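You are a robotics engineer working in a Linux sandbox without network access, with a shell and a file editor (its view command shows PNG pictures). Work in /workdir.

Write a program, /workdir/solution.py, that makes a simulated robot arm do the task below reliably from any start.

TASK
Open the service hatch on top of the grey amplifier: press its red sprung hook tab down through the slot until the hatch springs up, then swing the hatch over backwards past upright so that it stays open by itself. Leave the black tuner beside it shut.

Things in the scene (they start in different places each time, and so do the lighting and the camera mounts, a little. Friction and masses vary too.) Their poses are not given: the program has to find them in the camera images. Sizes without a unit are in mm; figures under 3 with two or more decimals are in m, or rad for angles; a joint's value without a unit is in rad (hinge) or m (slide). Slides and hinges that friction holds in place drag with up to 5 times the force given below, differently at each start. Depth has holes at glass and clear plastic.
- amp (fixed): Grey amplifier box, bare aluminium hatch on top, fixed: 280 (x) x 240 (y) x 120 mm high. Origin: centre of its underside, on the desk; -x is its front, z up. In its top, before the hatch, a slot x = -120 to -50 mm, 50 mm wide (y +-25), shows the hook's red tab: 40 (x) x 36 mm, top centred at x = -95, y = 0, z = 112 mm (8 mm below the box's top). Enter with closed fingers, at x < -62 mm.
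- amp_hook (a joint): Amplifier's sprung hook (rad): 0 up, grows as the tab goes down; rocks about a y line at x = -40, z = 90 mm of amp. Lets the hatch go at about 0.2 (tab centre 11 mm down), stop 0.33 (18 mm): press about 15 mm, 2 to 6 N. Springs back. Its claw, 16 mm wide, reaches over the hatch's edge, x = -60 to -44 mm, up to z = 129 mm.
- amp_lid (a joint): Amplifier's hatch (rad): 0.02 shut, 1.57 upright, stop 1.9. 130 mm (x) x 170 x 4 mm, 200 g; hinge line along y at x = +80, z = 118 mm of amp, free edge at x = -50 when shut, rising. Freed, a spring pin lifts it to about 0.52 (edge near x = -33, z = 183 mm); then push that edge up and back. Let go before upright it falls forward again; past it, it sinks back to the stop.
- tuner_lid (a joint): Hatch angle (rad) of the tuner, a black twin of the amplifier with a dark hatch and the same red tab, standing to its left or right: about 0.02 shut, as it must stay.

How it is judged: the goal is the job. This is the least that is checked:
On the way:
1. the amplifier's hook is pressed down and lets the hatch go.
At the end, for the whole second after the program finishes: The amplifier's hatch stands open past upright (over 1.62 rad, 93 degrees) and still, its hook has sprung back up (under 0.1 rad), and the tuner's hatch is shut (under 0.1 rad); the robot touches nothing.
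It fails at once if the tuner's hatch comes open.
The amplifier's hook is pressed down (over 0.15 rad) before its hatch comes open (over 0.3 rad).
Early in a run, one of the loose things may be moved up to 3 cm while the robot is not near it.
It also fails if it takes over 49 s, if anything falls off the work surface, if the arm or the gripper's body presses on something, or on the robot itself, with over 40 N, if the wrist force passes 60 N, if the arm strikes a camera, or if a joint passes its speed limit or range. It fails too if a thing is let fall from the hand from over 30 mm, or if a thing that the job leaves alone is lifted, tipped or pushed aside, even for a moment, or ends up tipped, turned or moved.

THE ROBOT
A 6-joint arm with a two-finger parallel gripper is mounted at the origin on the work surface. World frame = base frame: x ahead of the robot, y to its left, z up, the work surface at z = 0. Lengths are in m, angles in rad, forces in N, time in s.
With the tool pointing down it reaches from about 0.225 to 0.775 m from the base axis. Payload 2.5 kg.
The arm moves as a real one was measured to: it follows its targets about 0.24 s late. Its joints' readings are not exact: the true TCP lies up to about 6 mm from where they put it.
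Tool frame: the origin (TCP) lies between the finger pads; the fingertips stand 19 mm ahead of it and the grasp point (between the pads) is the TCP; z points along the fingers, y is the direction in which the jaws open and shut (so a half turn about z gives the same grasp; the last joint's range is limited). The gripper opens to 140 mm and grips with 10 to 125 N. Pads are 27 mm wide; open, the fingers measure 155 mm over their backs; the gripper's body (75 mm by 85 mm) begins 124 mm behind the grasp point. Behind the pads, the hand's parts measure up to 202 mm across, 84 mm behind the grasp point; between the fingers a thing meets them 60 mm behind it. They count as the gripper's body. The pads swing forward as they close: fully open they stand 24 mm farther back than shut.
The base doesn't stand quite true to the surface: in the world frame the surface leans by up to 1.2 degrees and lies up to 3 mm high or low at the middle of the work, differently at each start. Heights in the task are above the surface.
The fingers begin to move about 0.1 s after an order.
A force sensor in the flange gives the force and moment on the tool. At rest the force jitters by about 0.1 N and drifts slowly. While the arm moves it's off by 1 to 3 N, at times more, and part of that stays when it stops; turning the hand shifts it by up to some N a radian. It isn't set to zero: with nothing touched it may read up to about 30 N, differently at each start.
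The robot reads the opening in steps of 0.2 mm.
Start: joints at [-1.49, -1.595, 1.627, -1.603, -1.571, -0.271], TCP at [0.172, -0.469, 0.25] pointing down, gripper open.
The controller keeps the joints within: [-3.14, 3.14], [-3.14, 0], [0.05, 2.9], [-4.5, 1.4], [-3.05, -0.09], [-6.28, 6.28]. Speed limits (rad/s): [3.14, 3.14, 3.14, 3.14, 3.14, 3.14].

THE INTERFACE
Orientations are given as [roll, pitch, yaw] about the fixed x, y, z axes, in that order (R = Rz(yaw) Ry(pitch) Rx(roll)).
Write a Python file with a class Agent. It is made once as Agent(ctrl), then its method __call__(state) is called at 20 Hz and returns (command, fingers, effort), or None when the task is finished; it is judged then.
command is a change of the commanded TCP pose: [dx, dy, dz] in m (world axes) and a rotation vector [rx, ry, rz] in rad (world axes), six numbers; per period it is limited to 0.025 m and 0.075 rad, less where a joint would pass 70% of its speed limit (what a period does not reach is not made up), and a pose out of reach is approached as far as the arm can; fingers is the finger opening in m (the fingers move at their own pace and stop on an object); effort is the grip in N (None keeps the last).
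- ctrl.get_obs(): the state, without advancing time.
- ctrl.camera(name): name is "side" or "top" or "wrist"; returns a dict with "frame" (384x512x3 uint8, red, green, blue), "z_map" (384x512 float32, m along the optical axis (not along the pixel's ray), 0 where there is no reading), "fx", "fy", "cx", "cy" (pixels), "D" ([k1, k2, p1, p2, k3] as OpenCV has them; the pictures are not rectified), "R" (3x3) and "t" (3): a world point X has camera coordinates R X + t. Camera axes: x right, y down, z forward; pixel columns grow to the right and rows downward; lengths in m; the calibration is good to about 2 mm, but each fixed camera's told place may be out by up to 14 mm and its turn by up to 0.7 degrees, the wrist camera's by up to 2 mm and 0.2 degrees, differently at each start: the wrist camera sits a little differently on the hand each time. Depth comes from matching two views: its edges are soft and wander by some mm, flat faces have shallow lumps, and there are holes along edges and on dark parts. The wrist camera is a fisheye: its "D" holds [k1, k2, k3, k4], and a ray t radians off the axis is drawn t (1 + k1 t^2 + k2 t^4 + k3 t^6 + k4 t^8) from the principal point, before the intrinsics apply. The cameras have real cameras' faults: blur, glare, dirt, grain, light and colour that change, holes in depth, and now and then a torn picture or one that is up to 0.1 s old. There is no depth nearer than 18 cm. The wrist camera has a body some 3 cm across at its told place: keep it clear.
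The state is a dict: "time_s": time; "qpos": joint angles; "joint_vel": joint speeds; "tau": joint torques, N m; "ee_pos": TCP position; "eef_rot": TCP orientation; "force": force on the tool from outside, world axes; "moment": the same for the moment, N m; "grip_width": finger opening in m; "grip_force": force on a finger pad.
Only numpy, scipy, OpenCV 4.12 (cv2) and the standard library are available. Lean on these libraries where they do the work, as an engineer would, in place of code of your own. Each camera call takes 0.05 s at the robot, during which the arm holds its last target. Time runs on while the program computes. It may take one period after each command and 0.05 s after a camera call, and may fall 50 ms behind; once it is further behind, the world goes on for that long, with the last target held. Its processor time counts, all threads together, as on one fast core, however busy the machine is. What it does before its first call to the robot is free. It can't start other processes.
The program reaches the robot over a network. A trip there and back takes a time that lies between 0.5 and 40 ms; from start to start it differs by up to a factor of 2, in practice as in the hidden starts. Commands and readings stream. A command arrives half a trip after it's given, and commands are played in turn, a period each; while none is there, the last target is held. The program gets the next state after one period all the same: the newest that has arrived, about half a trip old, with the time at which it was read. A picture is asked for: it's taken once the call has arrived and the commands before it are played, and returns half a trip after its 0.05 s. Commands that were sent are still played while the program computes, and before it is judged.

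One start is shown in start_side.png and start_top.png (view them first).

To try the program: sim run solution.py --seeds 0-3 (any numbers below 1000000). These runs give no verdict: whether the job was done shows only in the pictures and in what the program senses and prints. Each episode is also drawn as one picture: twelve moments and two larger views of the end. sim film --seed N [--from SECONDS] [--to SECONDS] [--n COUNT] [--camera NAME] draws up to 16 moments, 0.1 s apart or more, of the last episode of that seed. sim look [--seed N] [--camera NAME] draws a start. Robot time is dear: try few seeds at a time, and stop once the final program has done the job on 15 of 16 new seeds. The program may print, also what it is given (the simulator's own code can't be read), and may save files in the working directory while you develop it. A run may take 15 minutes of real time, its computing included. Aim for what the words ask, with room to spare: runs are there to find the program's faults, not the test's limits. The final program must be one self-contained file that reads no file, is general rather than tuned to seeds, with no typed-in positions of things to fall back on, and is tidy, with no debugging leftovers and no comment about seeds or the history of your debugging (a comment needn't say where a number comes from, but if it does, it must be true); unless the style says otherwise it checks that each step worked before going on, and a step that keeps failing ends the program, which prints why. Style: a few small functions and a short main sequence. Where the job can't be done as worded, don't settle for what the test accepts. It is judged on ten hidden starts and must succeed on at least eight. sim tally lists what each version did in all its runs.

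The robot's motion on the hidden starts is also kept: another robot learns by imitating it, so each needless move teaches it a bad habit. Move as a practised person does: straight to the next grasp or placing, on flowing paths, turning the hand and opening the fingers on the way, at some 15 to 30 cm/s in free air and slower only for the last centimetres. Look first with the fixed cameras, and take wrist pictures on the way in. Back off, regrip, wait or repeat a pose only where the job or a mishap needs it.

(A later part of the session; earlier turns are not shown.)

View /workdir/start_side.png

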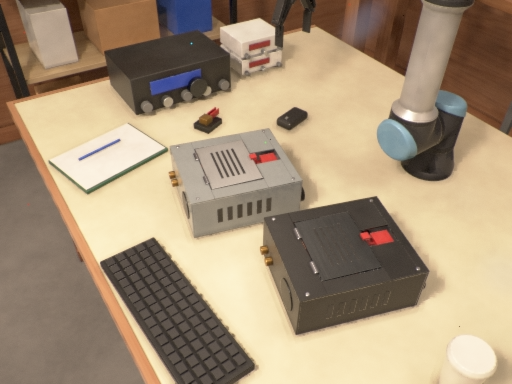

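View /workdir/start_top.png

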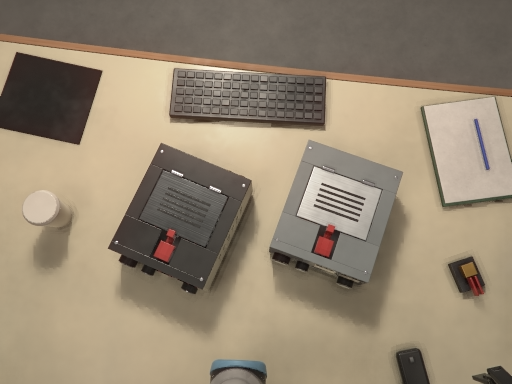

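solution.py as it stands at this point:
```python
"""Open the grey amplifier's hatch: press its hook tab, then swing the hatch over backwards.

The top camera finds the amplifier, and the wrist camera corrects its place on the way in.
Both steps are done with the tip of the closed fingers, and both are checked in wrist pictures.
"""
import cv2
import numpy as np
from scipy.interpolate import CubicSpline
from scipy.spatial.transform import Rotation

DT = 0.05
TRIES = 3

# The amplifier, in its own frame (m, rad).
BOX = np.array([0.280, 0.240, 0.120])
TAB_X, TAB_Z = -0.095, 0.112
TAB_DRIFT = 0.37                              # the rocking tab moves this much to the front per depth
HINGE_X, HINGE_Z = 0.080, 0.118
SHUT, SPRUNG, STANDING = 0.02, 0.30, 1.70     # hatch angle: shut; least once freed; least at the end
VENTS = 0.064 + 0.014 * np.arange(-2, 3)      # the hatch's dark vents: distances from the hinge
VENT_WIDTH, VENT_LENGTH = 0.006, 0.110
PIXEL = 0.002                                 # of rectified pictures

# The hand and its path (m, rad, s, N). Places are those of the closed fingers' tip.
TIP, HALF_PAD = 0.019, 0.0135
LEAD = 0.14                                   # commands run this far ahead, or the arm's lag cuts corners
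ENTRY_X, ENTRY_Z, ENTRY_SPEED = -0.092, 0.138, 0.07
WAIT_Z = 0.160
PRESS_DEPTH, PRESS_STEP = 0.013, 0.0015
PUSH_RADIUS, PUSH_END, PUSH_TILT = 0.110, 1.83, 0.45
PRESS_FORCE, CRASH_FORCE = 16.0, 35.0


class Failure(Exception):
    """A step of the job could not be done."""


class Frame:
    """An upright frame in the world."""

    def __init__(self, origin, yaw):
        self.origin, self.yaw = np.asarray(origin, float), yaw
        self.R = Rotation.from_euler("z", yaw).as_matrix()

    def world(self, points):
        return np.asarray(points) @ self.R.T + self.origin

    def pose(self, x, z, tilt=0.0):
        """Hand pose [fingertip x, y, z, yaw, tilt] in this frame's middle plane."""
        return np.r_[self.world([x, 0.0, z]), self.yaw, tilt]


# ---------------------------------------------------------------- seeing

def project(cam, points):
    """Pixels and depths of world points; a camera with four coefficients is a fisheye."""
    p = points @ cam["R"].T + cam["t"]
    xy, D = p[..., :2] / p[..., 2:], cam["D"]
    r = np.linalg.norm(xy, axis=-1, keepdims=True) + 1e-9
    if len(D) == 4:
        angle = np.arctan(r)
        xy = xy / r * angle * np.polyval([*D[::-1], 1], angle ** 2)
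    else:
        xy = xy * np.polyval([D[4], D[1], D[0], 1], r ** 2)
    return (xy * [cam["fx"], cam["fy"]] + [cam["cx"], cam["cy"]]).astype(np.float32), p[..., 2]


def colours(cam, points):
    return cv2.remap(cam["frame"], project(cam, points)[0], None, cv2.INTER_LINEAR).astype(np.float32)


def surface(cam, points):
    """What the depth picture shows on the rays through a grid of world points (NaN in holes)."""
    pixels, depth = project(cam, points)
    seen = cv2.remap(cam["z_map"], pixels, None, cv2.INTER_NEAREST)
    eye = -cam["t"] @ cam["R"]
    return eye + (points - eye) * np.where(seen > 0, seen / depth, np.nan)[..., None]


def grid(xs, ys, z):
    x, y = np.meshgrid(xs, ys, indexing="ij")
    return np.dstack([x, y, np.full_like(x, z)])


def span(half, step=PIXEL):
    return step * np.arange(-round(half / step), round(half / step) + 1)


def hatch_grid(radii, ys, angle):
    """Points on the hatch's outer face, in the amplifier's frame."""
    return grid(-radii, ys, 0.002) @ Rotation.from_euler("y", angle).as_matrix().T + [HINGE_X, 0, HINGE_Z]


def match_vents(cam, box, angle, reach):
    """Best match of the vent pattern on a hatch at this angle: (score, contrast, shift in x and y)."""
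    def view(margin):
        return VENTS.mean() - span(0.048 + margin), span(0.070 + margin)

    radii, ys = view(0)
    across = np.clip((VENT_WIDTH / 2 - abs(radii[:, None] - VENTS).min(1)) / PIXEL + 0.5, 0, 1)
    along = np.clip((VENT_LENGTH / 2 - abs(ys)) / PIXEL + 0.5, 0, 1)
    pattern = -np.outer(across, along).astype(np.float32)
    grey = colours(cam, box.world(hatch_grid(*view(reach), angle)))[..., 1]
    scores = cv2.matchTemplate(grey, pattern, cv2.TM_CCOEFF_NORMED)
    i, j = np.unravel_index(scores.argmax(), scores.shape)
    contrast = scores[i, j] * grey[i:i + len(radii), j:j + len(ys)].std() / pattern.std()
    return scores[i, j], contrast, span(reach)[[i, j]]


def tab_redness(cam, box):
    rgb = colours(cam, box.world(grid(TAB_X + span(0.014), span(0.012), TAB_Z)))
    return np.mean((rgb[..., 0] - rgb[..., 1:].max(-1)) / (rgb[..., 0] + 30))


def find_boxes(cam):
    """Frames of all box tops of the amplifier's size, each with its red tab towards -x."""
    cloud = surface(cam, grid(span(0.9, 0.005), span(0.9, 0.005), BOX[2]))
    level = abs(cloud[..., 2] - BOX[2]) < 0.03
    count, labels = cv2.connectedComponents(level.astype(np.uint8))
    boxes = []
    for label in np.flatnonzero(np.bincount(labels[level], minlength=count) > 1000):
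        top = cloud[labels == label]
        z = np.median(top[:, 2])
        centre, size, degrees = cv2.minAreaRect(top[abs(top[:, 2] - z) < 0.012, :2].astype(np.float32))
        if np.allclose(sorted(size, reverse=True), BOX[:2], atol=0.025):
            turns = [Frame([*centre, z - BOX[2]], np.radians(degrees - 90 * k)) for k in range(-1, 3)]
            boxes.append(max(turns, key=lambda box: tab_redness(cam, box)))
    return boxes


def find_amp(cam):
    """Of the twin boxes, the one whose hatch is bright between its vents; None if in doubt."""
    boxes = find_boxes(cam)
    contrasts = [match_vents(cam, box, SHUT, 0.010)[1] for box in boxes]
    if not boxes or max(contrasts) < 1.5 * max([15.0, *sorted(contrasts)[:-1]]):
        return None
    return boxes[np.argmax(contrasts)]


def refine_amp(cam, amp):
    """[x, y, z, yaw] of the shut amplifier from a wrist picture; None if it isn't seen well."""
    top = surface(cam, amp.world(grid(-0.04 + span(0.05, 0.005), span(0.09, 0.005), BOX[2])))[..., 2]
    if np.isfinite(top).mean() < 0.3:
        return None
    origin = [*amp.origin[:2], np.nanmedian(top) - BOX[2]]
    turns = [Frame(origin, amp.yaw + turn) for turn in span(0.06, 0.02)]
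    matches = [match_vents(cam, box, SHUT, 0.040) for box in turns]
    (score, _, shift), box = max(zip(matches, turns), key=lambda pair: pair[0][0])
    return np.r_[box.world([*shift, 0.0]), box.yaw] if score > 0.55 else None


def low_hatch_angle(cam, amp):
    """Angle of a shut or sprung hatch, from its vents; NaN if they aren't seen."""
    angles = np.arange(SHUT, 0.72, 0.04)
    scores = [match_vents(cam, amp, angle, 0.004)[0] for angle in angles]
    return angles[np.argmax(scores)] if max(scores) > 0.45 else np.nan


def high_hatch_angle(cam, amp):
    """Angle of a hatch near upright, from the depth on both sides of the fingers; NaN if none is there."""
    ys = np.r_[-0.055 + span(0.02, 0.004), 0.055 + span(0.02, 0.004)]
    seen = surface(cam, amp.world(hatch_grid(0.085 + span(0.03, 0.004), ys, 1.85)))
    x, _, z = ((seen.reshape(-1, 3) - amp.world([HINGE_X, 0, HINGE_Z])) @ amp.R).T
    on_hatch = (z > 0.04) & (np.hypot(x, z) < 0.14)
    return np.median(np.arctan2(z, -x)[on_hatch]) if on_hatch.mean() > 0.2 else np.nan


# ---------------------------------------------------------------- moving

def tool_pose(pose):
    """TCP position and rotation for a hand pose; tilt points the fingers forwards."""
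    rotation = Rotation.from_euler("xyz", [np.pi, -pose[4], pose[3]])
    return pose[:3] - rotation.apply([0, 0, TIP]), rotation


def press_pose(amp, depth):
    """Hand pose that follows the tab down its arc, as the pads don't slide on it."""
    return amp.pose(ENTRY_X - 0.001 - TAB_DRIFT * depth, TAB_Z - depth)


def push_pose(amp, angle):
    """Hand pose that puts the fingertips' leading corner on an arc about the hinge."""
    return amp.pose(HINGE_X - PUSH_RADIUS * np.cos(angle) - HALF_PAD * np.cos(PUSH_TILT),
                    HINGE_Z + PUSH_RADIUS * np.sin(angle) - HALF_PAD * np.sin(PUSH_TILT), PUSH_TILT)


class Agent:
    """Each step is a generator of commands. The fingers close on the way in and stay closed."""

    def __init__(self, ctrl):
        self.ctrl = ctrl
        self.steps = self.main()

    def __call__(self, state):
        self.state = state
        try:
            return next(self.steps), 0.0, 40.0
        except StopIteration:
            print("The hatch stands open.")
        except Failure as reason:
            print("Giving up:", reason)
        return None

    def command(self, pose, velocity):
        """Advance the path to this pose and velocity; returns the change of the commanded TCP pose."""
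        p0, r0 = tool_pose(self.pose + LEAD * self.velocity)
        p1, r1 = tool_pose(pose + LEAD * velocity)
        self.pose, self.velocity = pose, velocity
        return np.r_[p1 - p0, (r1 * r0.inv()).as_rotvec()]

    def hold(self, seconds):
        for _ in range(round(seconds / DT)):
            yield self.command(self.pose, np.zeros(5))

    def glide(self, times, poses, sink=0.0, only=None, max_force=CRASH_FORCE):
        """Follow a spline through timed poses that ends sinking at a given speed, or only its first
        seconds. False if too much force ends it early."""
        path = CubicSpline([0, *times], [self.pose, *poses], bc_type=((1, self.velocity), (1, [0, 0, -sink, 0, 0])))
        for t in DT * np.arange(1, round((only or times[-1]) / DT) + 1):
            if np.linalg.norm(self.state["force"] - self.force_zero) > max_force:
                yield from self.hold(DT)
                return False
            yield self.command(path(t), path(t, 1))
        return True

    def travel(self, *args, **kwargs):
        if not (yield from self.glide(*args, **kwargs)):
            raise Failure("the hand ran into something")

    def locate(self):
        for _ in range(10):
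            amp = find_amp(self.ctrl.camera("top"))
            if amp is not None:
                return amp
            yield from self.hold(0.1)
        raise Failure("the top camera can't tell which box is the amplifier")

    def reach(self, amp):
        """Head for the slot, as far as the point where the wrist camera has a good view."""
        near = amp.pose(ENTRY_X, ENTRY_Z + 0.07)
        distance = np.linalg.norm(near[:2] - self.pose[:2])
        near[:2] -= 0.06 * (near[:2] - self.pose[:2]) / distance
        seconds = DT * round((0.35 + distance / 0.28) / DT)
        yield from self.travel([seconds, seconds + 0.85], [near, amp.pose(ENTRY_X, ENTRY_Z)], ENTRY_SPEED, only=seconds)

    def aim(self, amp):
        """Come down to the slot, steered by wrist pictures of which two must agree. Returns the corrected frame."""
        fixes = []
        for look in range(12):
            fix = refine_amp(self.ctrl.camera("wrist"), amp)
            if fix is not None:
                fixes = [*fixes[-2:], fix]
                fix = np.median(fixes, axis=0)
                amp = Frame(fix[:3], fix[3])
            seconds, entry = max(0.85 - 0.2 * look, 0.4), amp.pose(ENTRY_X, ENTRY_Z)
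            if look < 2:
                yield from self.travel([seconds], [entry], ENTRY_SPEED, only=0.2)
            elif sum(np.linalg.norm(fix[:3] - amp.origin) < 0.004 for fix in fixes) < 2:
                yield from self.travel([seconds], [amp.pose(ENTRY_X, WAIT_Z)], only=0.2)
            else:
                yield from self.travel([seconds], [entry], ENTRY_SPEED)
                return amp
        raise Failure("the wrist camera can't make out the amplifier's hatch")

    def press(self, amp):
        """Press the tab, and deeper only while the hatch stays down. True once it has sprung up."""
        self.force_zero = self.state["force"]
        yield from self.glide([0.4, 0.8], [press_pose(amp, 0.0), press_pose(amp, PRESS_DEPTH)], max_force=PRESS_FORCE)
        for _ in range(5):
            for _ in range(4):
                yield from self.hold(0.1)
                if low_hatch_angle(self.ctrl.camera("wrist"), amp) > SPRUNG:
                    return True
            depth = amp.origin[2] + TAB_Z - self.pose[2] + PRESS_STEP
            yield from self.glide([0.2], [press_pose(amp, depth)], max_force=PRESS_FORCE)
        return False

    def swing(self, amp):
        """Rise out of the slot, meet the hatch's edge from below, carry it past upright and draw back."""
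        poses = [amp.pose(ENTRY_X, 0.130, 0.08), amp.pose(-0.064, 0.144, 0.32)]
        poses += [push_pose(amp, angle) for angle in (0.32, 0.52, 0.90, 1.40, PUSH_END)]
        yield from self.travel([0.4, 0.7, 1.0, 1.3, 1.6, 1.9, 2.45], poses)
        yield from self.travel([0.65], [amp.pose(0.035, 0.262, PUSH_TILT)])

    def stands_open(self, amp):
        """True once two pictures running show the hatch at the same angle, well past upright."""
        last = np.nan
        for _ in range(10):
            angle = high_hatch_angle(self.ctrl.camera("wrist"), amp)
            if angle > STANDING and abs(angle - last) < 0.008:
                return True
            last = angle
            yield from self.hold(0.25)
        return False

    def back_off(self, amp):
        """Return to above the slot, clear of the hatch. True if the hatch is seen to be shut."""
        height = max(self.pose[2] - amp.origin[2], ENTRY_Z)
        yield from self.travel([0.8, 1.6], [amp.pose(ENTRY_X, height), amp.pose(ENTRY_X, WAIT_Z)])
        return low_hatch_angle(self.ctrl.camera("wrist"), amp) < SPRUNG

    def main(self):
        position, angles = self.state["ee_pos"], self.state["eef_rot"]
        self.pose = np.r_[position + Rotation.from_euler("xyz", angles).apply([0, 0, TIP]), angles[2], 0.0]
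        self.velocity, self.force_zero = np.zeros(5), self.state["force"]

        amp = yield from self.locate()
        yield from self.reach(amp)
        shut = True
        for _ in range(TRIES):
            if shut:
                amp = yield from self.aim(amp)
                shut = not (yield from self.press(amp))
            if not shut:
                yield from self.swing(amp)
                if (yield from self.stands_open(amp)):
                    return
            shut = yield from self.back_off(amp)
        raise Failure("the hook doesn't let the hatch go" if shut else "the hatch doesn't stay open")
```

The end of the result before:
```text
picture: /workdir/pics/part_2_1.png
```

```bash
cd /workdir; python3 - <<'E'
s=open('solution.py').read()
s=s.replace("WAIT_Z = 0.160\n","WAIT_Z = 0.160                                # height for a further look when something is in doubt\n")
s=s.replace('''        """Come down to the slot, steered by wrist pictures of which two must agree. Returns the corrected frame."""''','''        """Come down to the slot, steered by wrist pictures, two of which must agree. Returns the new frame."""''')
open('solution.py','w').write(s)
E
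cat solution.py; sim run solution.py --seeds 100-107
```

```text
"""Open the grey amplifier's hatch: press its hook tab, then swing the hatch over backwards.

The top camera finds the amplifier, and the wrist camera corrects its place on the way in.
Both steps are done with the tip of the closed fingers, and both are checked in wrist pictures.
"""
import cv2
import numpy as np
from scipy.interpolate import CubicSpline
from scipy.spatial.transform import Rotation

DT = 0.05
TRIES = 3

# The amplifier, in its own frame (m, rad).
BOX = np.array([0.280, 0.240, 0.120])
TAB_X, TAB_Z = -0.095, 0.112
TAB_DRIFT = 0.37                              # the rocking tab moves this much to the front per depth
HINGE_X, HINGE_Z = 0.080, 0.118
SHUT, SPRUNG, STANDING = 0.02, 0.30, 1.70     # hatch angle: shut; least once freed; least at the end
VENTS = 0.064 + 0.014 * np.arange(-2, 3)      # the hatch's dark vents: distances from the hinge
VENT_WIDTH, VENT_LENGTH = 0.006, 0.110
PIXEL = 0.002                                 # of rectified pictures

# The hand and its path (m, rad, s, N). Places are those of the closed fingers' tip.
TIP, HALF_PAD = 0.019, 0.0135
LEAD = 0.14                                   # commands run this far ahead, or the arm's lag cuts corners
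ENTRY_X, ENTRY_Z, ENTRY_SPEED = -0.092, 0.138, 0.07
WAIT_Z = 0.160                                # height for a further look when something is in doubt
PRESS_DEPTH, PRESS_STEP = 0.013, 0.0015
PUSH_RADIUS, PUSH_END, PUSH_TILT = 0.110, 1.83, 0.45
PRESS_FORCE, CRASH_FORCE = 16.0, 35.0


class Failure(Exception):
    """A step of the job could not be done."""


class Frame:
    """An upright frame in the world."""

    def __init__(self, origin, yaw):
        self.origin, self.yaw = np.asarray(origin, float), yaw
        self.R = Rotation.from_euler("z", yaw).as_matrix()

    def world(self, points):
        return np.asarray(points) @ self.R.T + self.origin

    def pose(self, x, z, tilt=0.0):
        """Hand pose [fingertip x, y, z, yaw, tilt] in this frame's middle plane."""
        return np.r_[self.world([x, 0.0, z]), self.yaw, tilt]


# ---------------------------------------------------------------- seeing

def project(cam, points):
    """Pixels and depths of world points; a camera with four coefficients is a fisheye."""
    p = points @ cam["R"].T + cam["t"]
    xy, D = p[..., :2] / p[..., 2:], cam["D"]
    r = np.linalg.norm(xy, axis=-1, keepdims=True) + 1e-9
    if len(D) == 4:
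        angle = np.arctan(r)
        xy = xy / r * angle * np.polyval([*D[::-1], 1], angle ** 2)
    else:
        xy = xy * np.polyval([D[4], D[1], D[0], 1], r ** 2)
    return (xy * [cam["fx"], cam["fy"]] + [cam["cx"], cam["cy"]]).astype(np.float32), p[..., 2]


def colours(cam, points):
    return cv2.remap(cam["frame"], project(cam, points)[0], None, cv2.INTER_LINEAR).astype(np.float32)


def surface(cam, points):
    """What the depth picture shows on the rays through a grid of world points (NaN in holes)."""
    pixels, depth = project(cam, points)
    seen = cv2.remap(cam["z_map"], pixels, None, cv2.INTER_NEAREST)
    eye = -cam["t"] @ cam["R"]
    return eye + (points - eye) * np.where(seen > 0, seen / depth, np.nan)[..., None]


def grid(xs, ys, z):
    x, y = np.meshgrid(xs, ys, indexing="ij")
    return np.dstack([x, y, np.full_like(x, z)])


def span(half, step=PIXEL):
    return step * np.arange(-round(half / step), round(half / step) + 1)


def hatch_grid(radii, ys, angle):
    """Points on the hatch's outer face, in the amplifier's frame."""
    return grid(-radii, ys, 0.002) @ Rotation.from_euler("y", angle).as_matrix().T + [HINGE_X, 0, HINGE_Z]


def match_vents(cam, box, angle, reach):
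    """Best match of the vent pattern on a hatch at this angle: (score, contrast, shift in x and y)."""
    def view(margin):
        return VENTS.mean() - span(0.048 + margin), span(0.070 + margin)

    radii, ys = view(0)
    across = np.clip((VENT_WIDTH / 2 - abs(radii[:, None] - VENTS).min(1)) / PIXEL + 0.5, 0, 1)
    along = np.clip((VENT_LENGTH / 2 - abs(ys)) / PIXEL + 0.5, 0, 1)
    pattern = -np.outer(across, along).astype(np.float32)
    grey = colours(cam, box.world(hatch_grid(*view(reach), angle)))[..., 1]
    scores = cv2.matchTemplate(grey, pattern, cv2.TM_CCOEFF_NORMED)
    i, j = np.unravel_index(scores.argmax(), scores.shape)
    contrast = scores[i, j] * grey[i:i + len(radii), j:j + len(ys)].std() / pattern.std()
    return scores[i, j], contrast, span(reach)[[i, j]]


def tab_redness(cam, box):
    rgb = colours(cam, box.world(grid(TAB_X + span(0.014), span(0.012), TAB_Z)))
    return np.mean((rgb[..., 0] - rgb[..., 1:].max(-1)) / (rgb[..., 0] + 30))


def find_boxes(cam):
    """Frames of all box tops of the amplifier's size, each with its red tab towards -x."""
    cloud = surface(cam, grid(span(0.9, 0.005), span(0.9, 0.005), BOX[2]))
    level = abs(cloud[..., 2] - BOX[2]) < 0.03
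    count, labels = cv2.connectedComponents(level.astype(np.uint8))
    boxes = []
    for label in np.flatnonzero(np.bincount(labels[level], minlength=count) > 1000):
        top = cloud[labels == label]
        z = np.median(top[:, 2])
        centre, size, degrees = cv2.minAreaRect(top[abs(top[:, 2] - z) < 0.012, :2].astype(np.float32))
        if np.allclose(sorted(size, reverse=True), BOX[:2], atol=0.025):
            turns = [Frame([*centre, z - BOX[2]], np.radians(degrees - 90 * k)) for k in range(-1, 3)]
            boxes.append(max(turns, key=lambda box: tab_redness(cam, box)))
    return boxes


def find_amp(cam):
    """Of the twin boxes, the one whose hatch is bright between its vents; None if in doubt."""
    boxes = find_boxes(cam)
    contrasts = [match_vents(cam, box, SHUT, 0.010)[1] for box in boxes]
    if not boxes or max(contrasts) < 1.5 * max([15.0, *sorted(contrasts)[:-1]]):
        return None
    return boxes[np.argmax(contrasts)]


def refine_amp(cam, amp):
    """[x, y, z, yaw] of the shut amplifier from a wrist picture; None if it isn't seen well."""
    top = surface(cam, amp.world(grid(-0.04 + span(0.05, 0.005), span(0.09, 0.005), BOX[2])))[..., 2]
    if np.isfinite(top).mean() < 0.3:
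        return None
    origin = [*amp.origin[:2], np.nanmedian(top) - BOX[2]]
    turns = [Frame(origin, amp.yaw + turn) for turn in span(0.06, 0.02)]
    matches = [match_vents(cam, box, SHUT, 0.040) for box in turns]
    (score, _, shift), box = max(zip(matches, turns), key=lambda pair: pair[0][0])
    return np.r_[box.world([*shift, 0.0]), box.yaw] if score > 0.55 else None


def low_hatch_angle(cam, amp):
    """Angle of a shut or sprung hatch, from its vents; NaN if they aren't seen."""
    angles = np.arange(SHUT, 0.72, 0.04)
    scores = [match_vents(cam, amp, angle, 0.004)[0] for angle in angles]
    return angles[np.argmax(scores)] if max(scores) > 0.45 else np.nan


def high_hatch_angle(cam, amp):
    """Angle of a hatch near upright, from the depth on both sides of the fingers; NaN if none is there."""
    ys = np.r_[-0.055 + span(0.02, 0.004), 0.055 + span(0.02, 0.004)]
    seen = surface(cam, amp.world(hatch_grid(0.085 + span(0.03, 0.004), ys, 1.85)))
    x, _, z = ((seen.reshape(-1, 3) - amp.world([HINGE_X, 0, HINGE_Z])) @ amp.R).T
    on_hatch = (z > 0.04) & (np.hypot(x, z) < 0.14)
    return np.median(np.arctan2(z, -x)[on_hatch]) if on_hatch.mean() > 0.2 else np.nan


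# ---------------------------------------------------------------- moving

def tool_pose(pose):
    """TCP position and rotation for a hand pose; tilt points the fingers forwards."""
    rotation = Rotation.from_euler("xyz", [np.pi, -pose[4], pose[3]])
    return pose[:3] - rotation.apply([0, 0, TIP]), rotation


def press_pose(amp, depth):
    """Hand pose that follows the tab down its arc, as the pads don't slide on it."""
    return amp.pose(ENTRY_X - 0.001 - TAB_DRIFT * depth, TAB_Z - depth)


def push_pose(amp, angle):
    """Hand pose that puts the fingertips' leading corner on an arc about the hinge."""
    return amp.pose(HINGE_X - PUSH_RADIUS * np.cos(angle) - HALF_PAD * np.cos(PUSH_TILT),
                    HINGE_Z + PUSH_RADIUS * np.sin(angle) - HALF_PAD * np.sin(PUSH_TILT), PUSH_TILT)


class Agent:
    """Each step is a generator of commands. The fingers close on the way in and stay closed."""

    def __init__(self, ctrl):
        self.ctrl = ctrl
        self.steps = self.main()

    def __call__(self, state):
        self.state = state
        try:
            return next(self.steps), 0.0, 40.0
        except StopIteration:
            print("The hatch stands open.")
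        except Failure as reason:
            print("Giving up:", reason)
        return None

    def command(self, pose, velocity):
        """Advance the path to this pose and velocity; returns the change of the commanded TCP pose."""
        p0, r0 = tool_pose(self.pose + LEAD * self.velocity)
        p1, r1 = tool_pose(pose + LEAD * velocity)
        self.pose, self.velocity = pose, velocity
        return np.r_[p1 - p0, (r1 * r0.inv()).as_rotvec()]

    def hold(self, seconds):
        for _ in range(round(seconds / DT)):
            yield self.command(self.pose, np.zeros(5))

    def glide(self, times, poses, sink=0.0, only=None, max_force=CRASH_FORCE):
        """Follow a spline through timed poses that ends sinking at a given speed, or only its first
        seconds. False if too much force ends it early."""
        path = CubicSpline([0, *times], [self.pose, *poses], bc_type=((1, self.velocity), (1, [0, 0, -sink, 0, 0])))
        for t in DT * np.arange(1, round((only or times[-1]) / DT) + 1):
            if np.linalg.norm(self.state["force"] - self.force_zero) > max_force:
                yield from self.hold(DT)
                return False
            yield self.command(path(t), path(t, 1))
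        return True

    def travel(self, *args, **kwargs):
        if not (yield from self.glide(*args, **kwargs)):
            raise Failure("the hand ran into something")

    def locate(self):
        for _ in range(10):
            amp = find_amp(self.ctrl.camera("top"))
            if amp is not None:
                return amp
            yield from self.hold(0.1)
        raise Failure("the top camera can't tell which box is the amplifier")

    def reach(self, amp):
        """Head for the slot, as far as the point where the wrist camera has a good view."""
        near = amp.pose(ENTRY_X, ENTRY_Z + 0.07)
        distance = np.linalg.norm(near[:2] - self.pose[:2])
        near[:2] -= 0.06 * (near[:2] - self.pose[:2]) / distance
        seconds = DT * round((0.35 + distance / 0.28) / DT)
        yield from self.travel([seconds, seconds + 0.85], [near, amp.pose(ENTRY_X, ENTRY_Z)], ENTRY_SPEED, only=seconds)

    def aim(self, amp):
        """Come down to the slot, steered by wrist pictures, two of which must agree. Returns the new frame."""
        fixes = []
        for look in range(12):
            fix = refine_amp(self.ctrl.camera("wrist"), amp)
            if fix is not None:
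                fixes = [*fixes[-2:], fix]
                fix = np.median(fixes, axis=0)
                amp = Frame(fix[:3], fix[3])
            seconds, entry = max(0.85 - 0.2 * look, 0.4), amp.pose(ENTRY_X, ENTRY_Z)
            if look < 2:
                yield from self.travel([seconds], [entry], ENTRY_SPEED, only=0.2)
            elif sum(np.linalg.norm(fix[:3] - amp.origin) < 0.004 for fix in fixes) < 2:
                yield from self.travel([seconds], [amp.pose(ENTRY_X, WAIT_Z)], only=0.2)
            else:
                yield from self.travel([seconds], [entry], ENTRY_SPEED)
                return amp
        raise Failure("the wrist camera can't make out the amplifier's hatch")

    def press(self, amp):
        """Press the tab, and deeper only while the hatch stays down. True once it has sprung up."""
        self.force_zero = self.state["force"]
        yield from self.glide([0.4, 0.8], [press_pose(amp, 0.0), press_pose(amp, PRESS_DEPTH)], max_force=PRESS_FORCE)
        for _ in range(5):
            for _ in range(4):
                yield from self.hold(0.1)
                if low_hatch_angle(self.ctrl.camera("wrist"), amp) > SPRUNG:
                    return True
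            depth = amp.origin[2] + TAB_Z - self.pose[2] + PRESS_STEP
            yield from self.glide([0.2], [press_pose(amp, depth)], max_force=PRESS_FORCE)
        return False

    def swing(self, amp):
        """Rise out of the slot, meet the hatch's edge from below, carry it past upright and draw back."""
        poses = [amp.pose(ENTRY_X, 0.130, 0.08), amp.pose(-0.064, 0.144, 0.32)]
        poses += [push_pose(amp, angle) for angle in (0.32, 0.52, 0.90, 1.40, PUSH_END)]
        yield from self.travel([0.4, 0.7, 1.0, 1.3, 1.6, 1.9, 2.45], poses)
        yield from self.travel([0.65], [amp.pose(0.035, 0.262, PUSH_TILT)])

    def stands_open(self, amp):
        """True once two pictures running show the hatch at the same angle, well past upright."""
        last = np.nan
        for _ in range(10):
            angle = high_hatch_angle(self.ctrl.camera("wrist"), amp)
            if angle > STANDING and abs(angle - last) < 0.008:
                return True
            last = angle
            yield from self.hold(0.25)
        return False

    def back_off(self, amp):
        """Return to above the slot, clear of the hatch. True if the hatch is seen to be shut."""
        height = max(self.pose[2] - amp.origin[2], ENTRY_Z)
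        yield from self.travel([0.8, 1.6], [amp.pose(ENTRY_X, height), amp.pose(ENTRY_X, WAIT_Z)])
        return low_hatch_angle(self.ctrl.camera("wrist"), amp) < SPRUNG

    def main(self):
        position, angles = self.state["ee_pos"], self.state["eef_rot"]
        self.pose = np.r_[position + Rotation.from_euler("xyz", angles).apply([0, 0, TIP]), angles[2], 0.0]
        self.velocity, self.force_zero = np.zeros(5), self.state["force"]

        amp = yield from self.locate()
        yield from self.reach(amp)
        shut = True
        for _ in range(TRIES):
            if shut:
                amp = yield from self.aim(amp)
                shut = not (yield from self.press(amp))
            if not shut:
                yield from self.swing(amp)
                if (yield from self.stands_open(amp)):
                    return
            shut = yield from self.back_off(amp)
        raise Failure("the hook doesn't let the hatch go" if shut else "the hatch doesn't stay open")
seed 100: ran (10.07 s)
  peaks (forces smoothed over 0.04 s; joint_speed as a share of its limit): {'wrist_N': 7.99, 'joint_speed': 0.33}
  printed:
    The hatch stands open.
seed 101: ran (8.77 s)
  peaks (forces smoothed over 0.04 s; joint_speed as a share of its limit): {'wrist_N': 8.79, 'joint_speed': 0.22}
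  printed:
    The hatch stands open.
seed 102: ran (9.82 s)
  peaks (forces smoothed over 0.04 s; joint_speed as a share of its limit): {'wrist_N': 12.79, 'joint_speed': 0.34}
  printed:
    The hatch stands open.
seed 103: ran (8.77 s)
  peaks (forces smoothed over 0.04 s; joint_speed as a share of its limit): {'wrist_N': 7.28, 'joint_speed': 0.25}
  printed:
    The hatch stands open.
seed 104: ran (9.92 s)
  peaks (forces smoothed over 0.04 s; joint_speed as a share of its limit): {'wrist_N': 10.15, 'joint_speed': 0.33}
  printed:
    The hatch stands open.
seed 105: ran (10.21 s)
  peaks (forces smoothed over 0.04 s; joint_speed as a share of its limit): {'wrist_N': 10.92, 'joint_speed': 0.36}
  printed:
    The hatch stands open.
seed 106: ran (8.74 s)
  peaks (forces smoothed over 0.04 s; joint_speed as a share of its limit): {'wrist_N': 6.1, 'joint_speed': 0.27}
  printed:
    The hatch stands open.
seed 107: ran (9.89 s)
  peaks (forces smoothed over 0.04 s; joint_speed as a share of its limit): {'wrist_N': 12.63, 'joint_speed': 0.36}
  printed:
    The hatch stands open.
seed 100 drawn, picture: /workdir/pics/film_32_100.png
seed 101 drawn, picture: /workdir/pics/film_32_101.png
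seed 102 drawn, picture: /workdir/pics/film_32_102.png
seed 103 drawn, picture: /workdir/pics/film_32_103.png
seed 104 drawn, picture: /workdir/pics/film_32_104.png
seed 105 drawn, picture: /workdir/pics/film_32_105.png
seed 106 drawn, picture: /workdir/pics/film_32_106.png
seed 107 drawn, picture: /workdir/pics/film_32_107.png
8 run
```

```bash
cd /workdir; sim run solution.py --seeds 108-115 | grep -v drawn; python3 - <<'E'
import cv2,glob,numpy as np
for k,r in enumerate((range(100,108),range(108,116))):
    ims=[]
    for s in r:
        f=cv2.imread(glob.glob(f'pics/film_*_{s}.png')[0]); im=np.hstack([cv2.resize(f[450:675,900:],(400,300)),cv2.resize(f[675:,600:],(400,300))])
        cv2.putText(im,str(s),(5,290),0,.8,(0,255,255),2); ims.append(im)
    cv2.imwrite(f'pics/ends{k}.png',np.vstack([np.hstack(ims[i:i+2]) for i in range(0,8,2)]))
E
sim tally
```

View /workdir/pics/ends0.png

View /workdir/pics/ends1.png

```text
seed 108: ran (10.03 s)
  peaks (forces smoothed over 0.04 s; joint_speed as a share of its limit): {'wrist_N': 8.16, 'joint_speed': 0.36}
  printed:
    The hatch stands open.
seed 109: ran (8.47 s)
  peaks (forces smoothed over 0.04 s; joint_speed as a share of its limit): {'wrist_N': 10.31, 'joint_speed': 0.27}
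  printed:
    The hatch stands open.
seed 110: ran (8.87 s)
  peaks (forces smoothed over 0.04 s; joint_speed as a share of its limit): {'wrist_N': 6.5, 'joint_speed': 0.23}
  printed:
    The hatch stands open.
seed 111: ran (9.78 s)
  peaks (forces smoothed over 0.04 s; joint_speed as a share of its limit): {'wrist_N': 9.75, 'joint_speed': 0.35}
  printed:
    The hatch stands open.
seed 112: ran (10.3 s)
  peaks (forces smoothed over 0.04 s; joint_speed as a share of its limit): {'wrist_N': 8.98, 'joint_speed': 0.33}
  printed:
    The hatch stands open.
seed 113: ran (9.67 s)
  peaks (forces smoothed over 0.04 s; joint_speed as a share of its limit): {'wrist_N': 14.23, 'joint_speed': 0.35}
  printed:
    The hatch stands open.
seed 114: ran (8.77 s)
  peaks (forces smoothed over 0.04 s; joint_speed as a share of its limit): {'wrist_N': 8.79, 'joint_speed': 0.23}
  printed:
    The hatch stands open.
seed 115: ran (8.32 s)
  peaks (forces smoothed over 0.04 s; joint_speed as a share of its limit): {'wrist_N': 18.01, 'joint_speed': 0.27}
  printed:
    The hatch stands open.
8 run
version 1, grab.py: 12 runs, on seeds 0-11; peak wrist force 0 N, highest fall 0 mm, largest shift of a thing to be left alone 0 mm
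version 2, hover.py: 4 runs, on seeds 0-3; peak wrist force 1 N, highest fall 0 mm, largest shift of a thing to be left alone 0 mm
version 3, dev.py: 6 runs, on seeds 0-3; peak wrist force 22 N, highest fall 0 mm, largest shift of a thing to be left alone 0 mm
version 4, fault.py: 2 runs, on seeds 1-2; peak wrist force 11 N, highest fall 0 mm, largest shift of a thing to be left alone 0 mm
version 5, solution.py as it stands: 16 runs, on seeds 100-115; peak wrist force 18 N, highest fall 0 mm, largest shift of a thing to be left alone 0 mm
```

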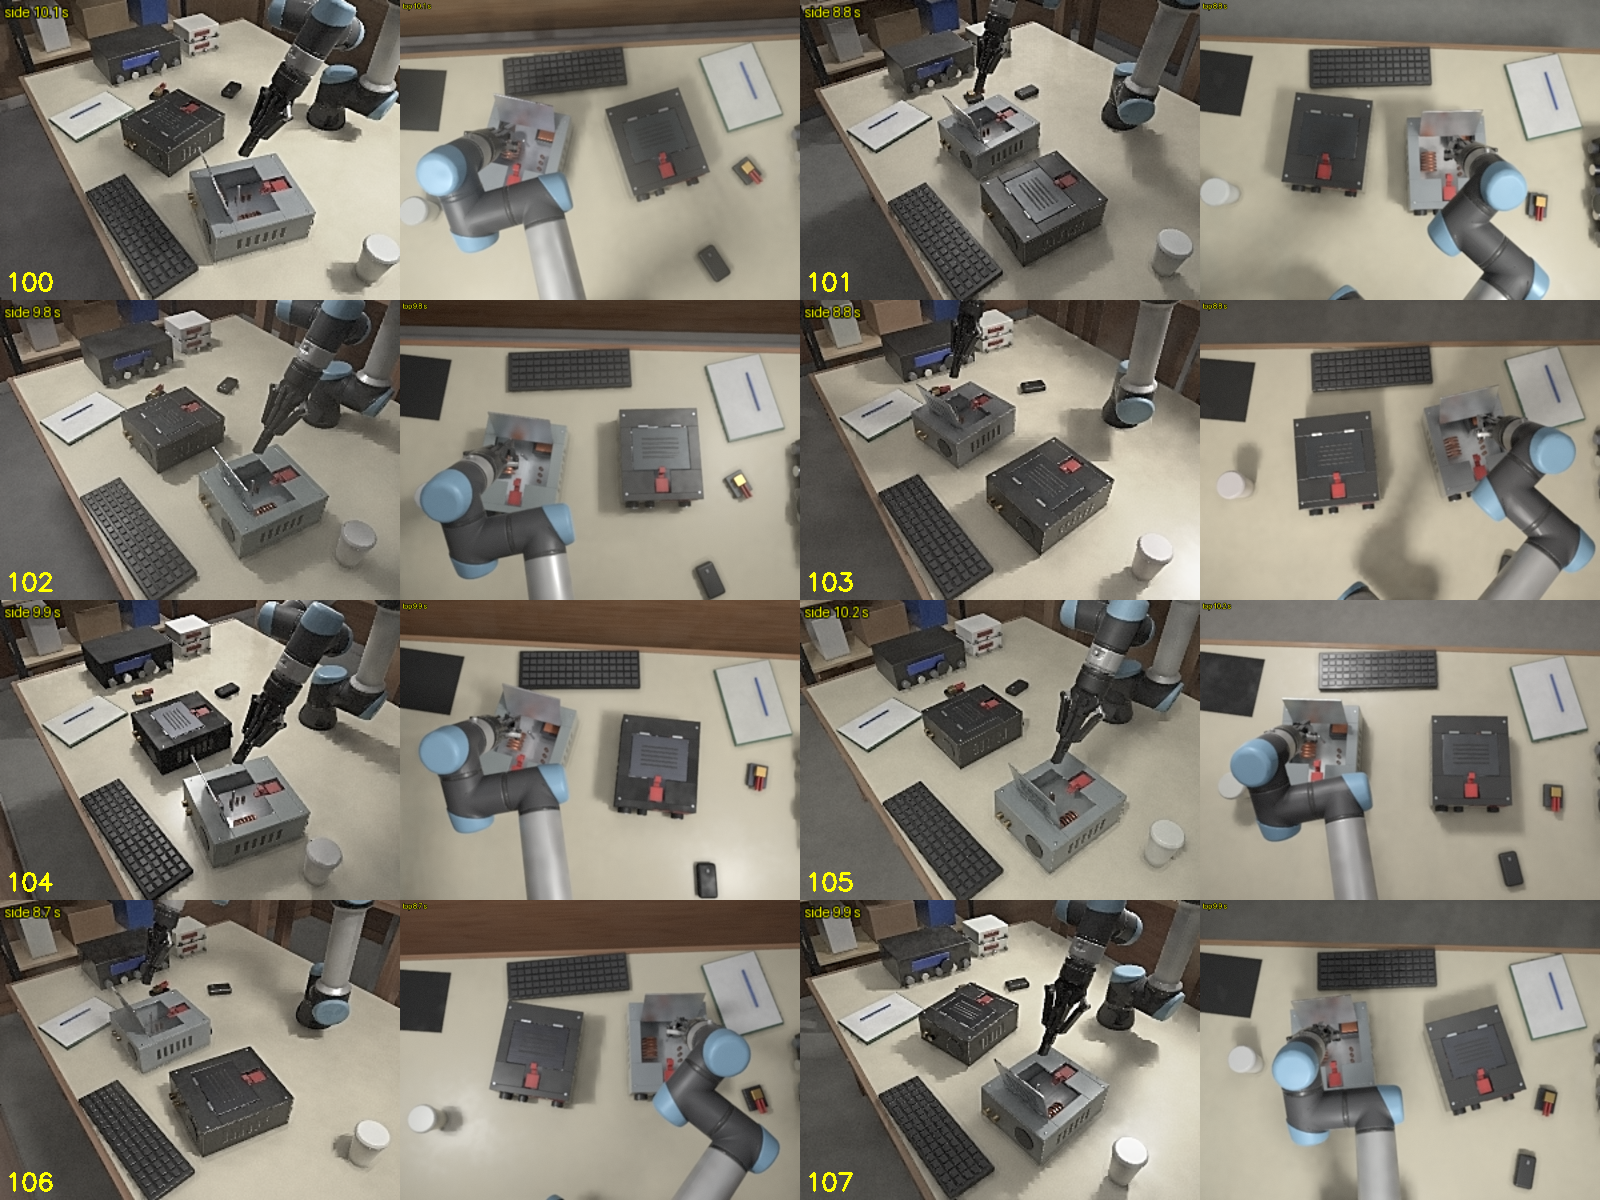

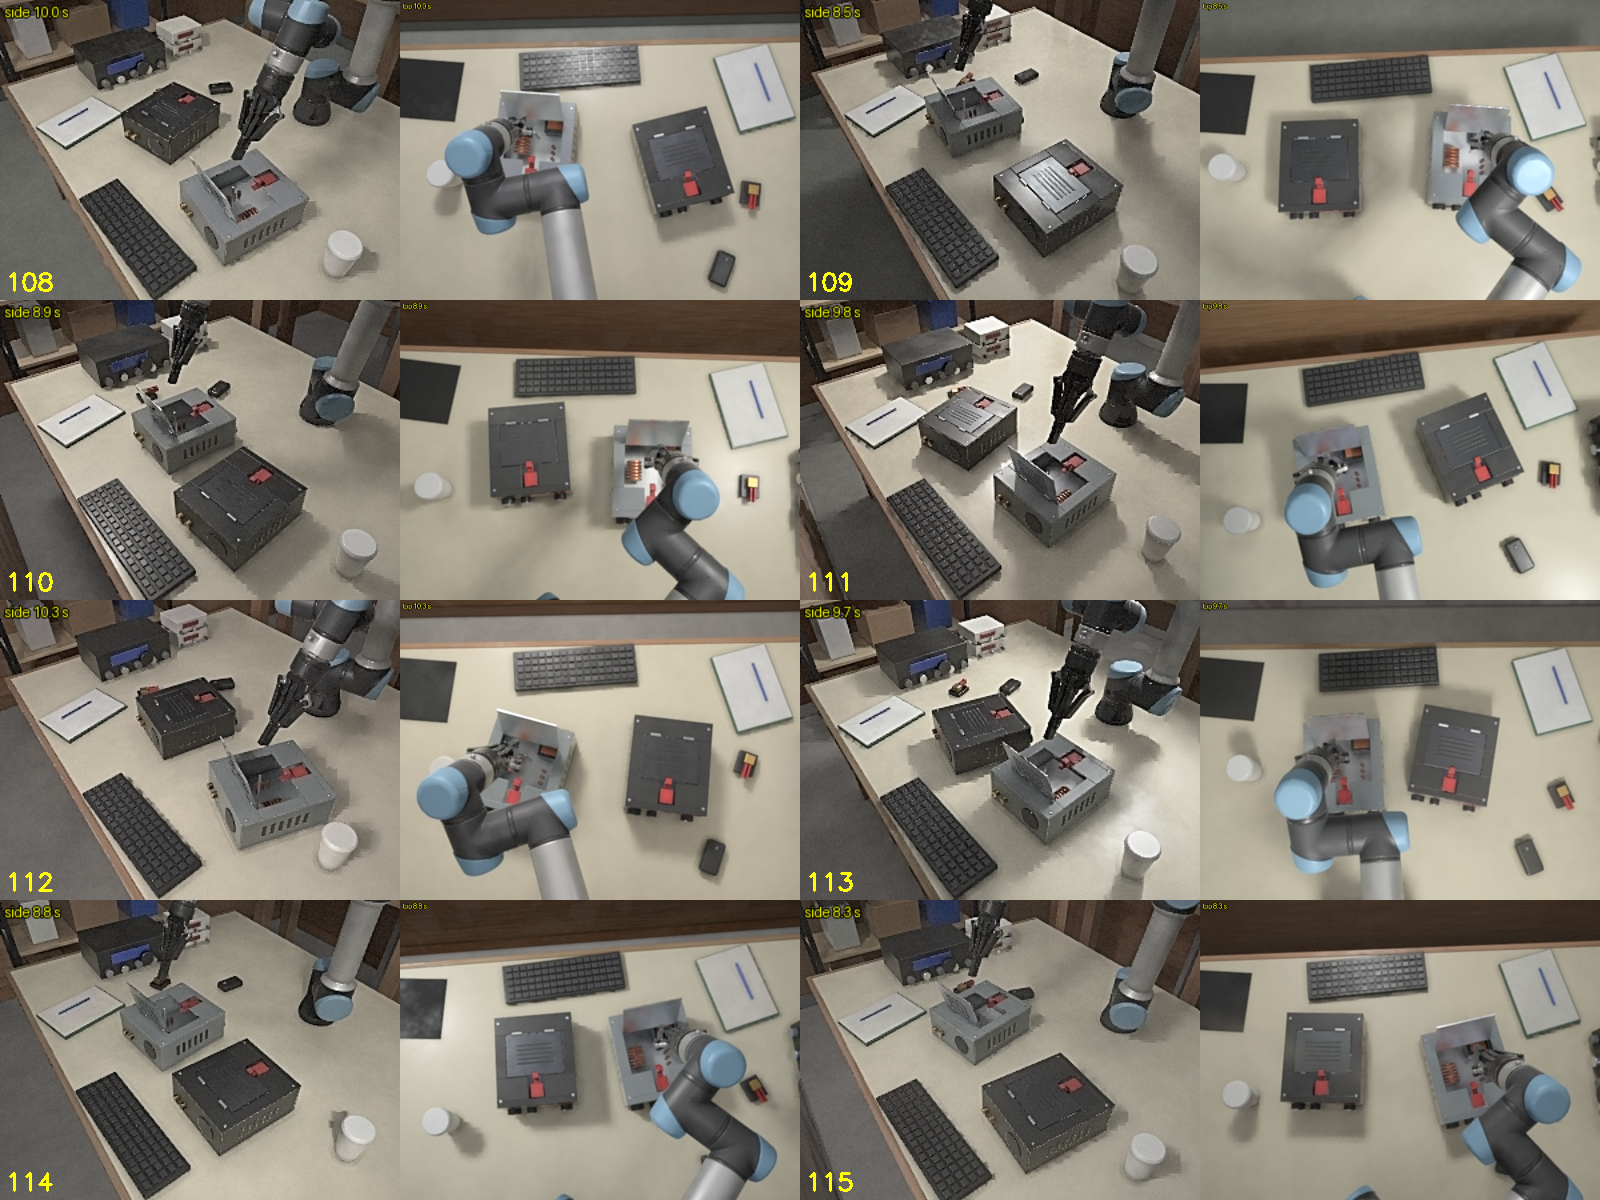

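```bash
cd /workdir; rm -rf data runs __pycache__ v.py v[2-6].py grab.py hover.py perc.py dev.py fault.py tr.py sm.py sim_off.py; ls
```

```text
pics
solution.py
start_side.png
start_top.png
```

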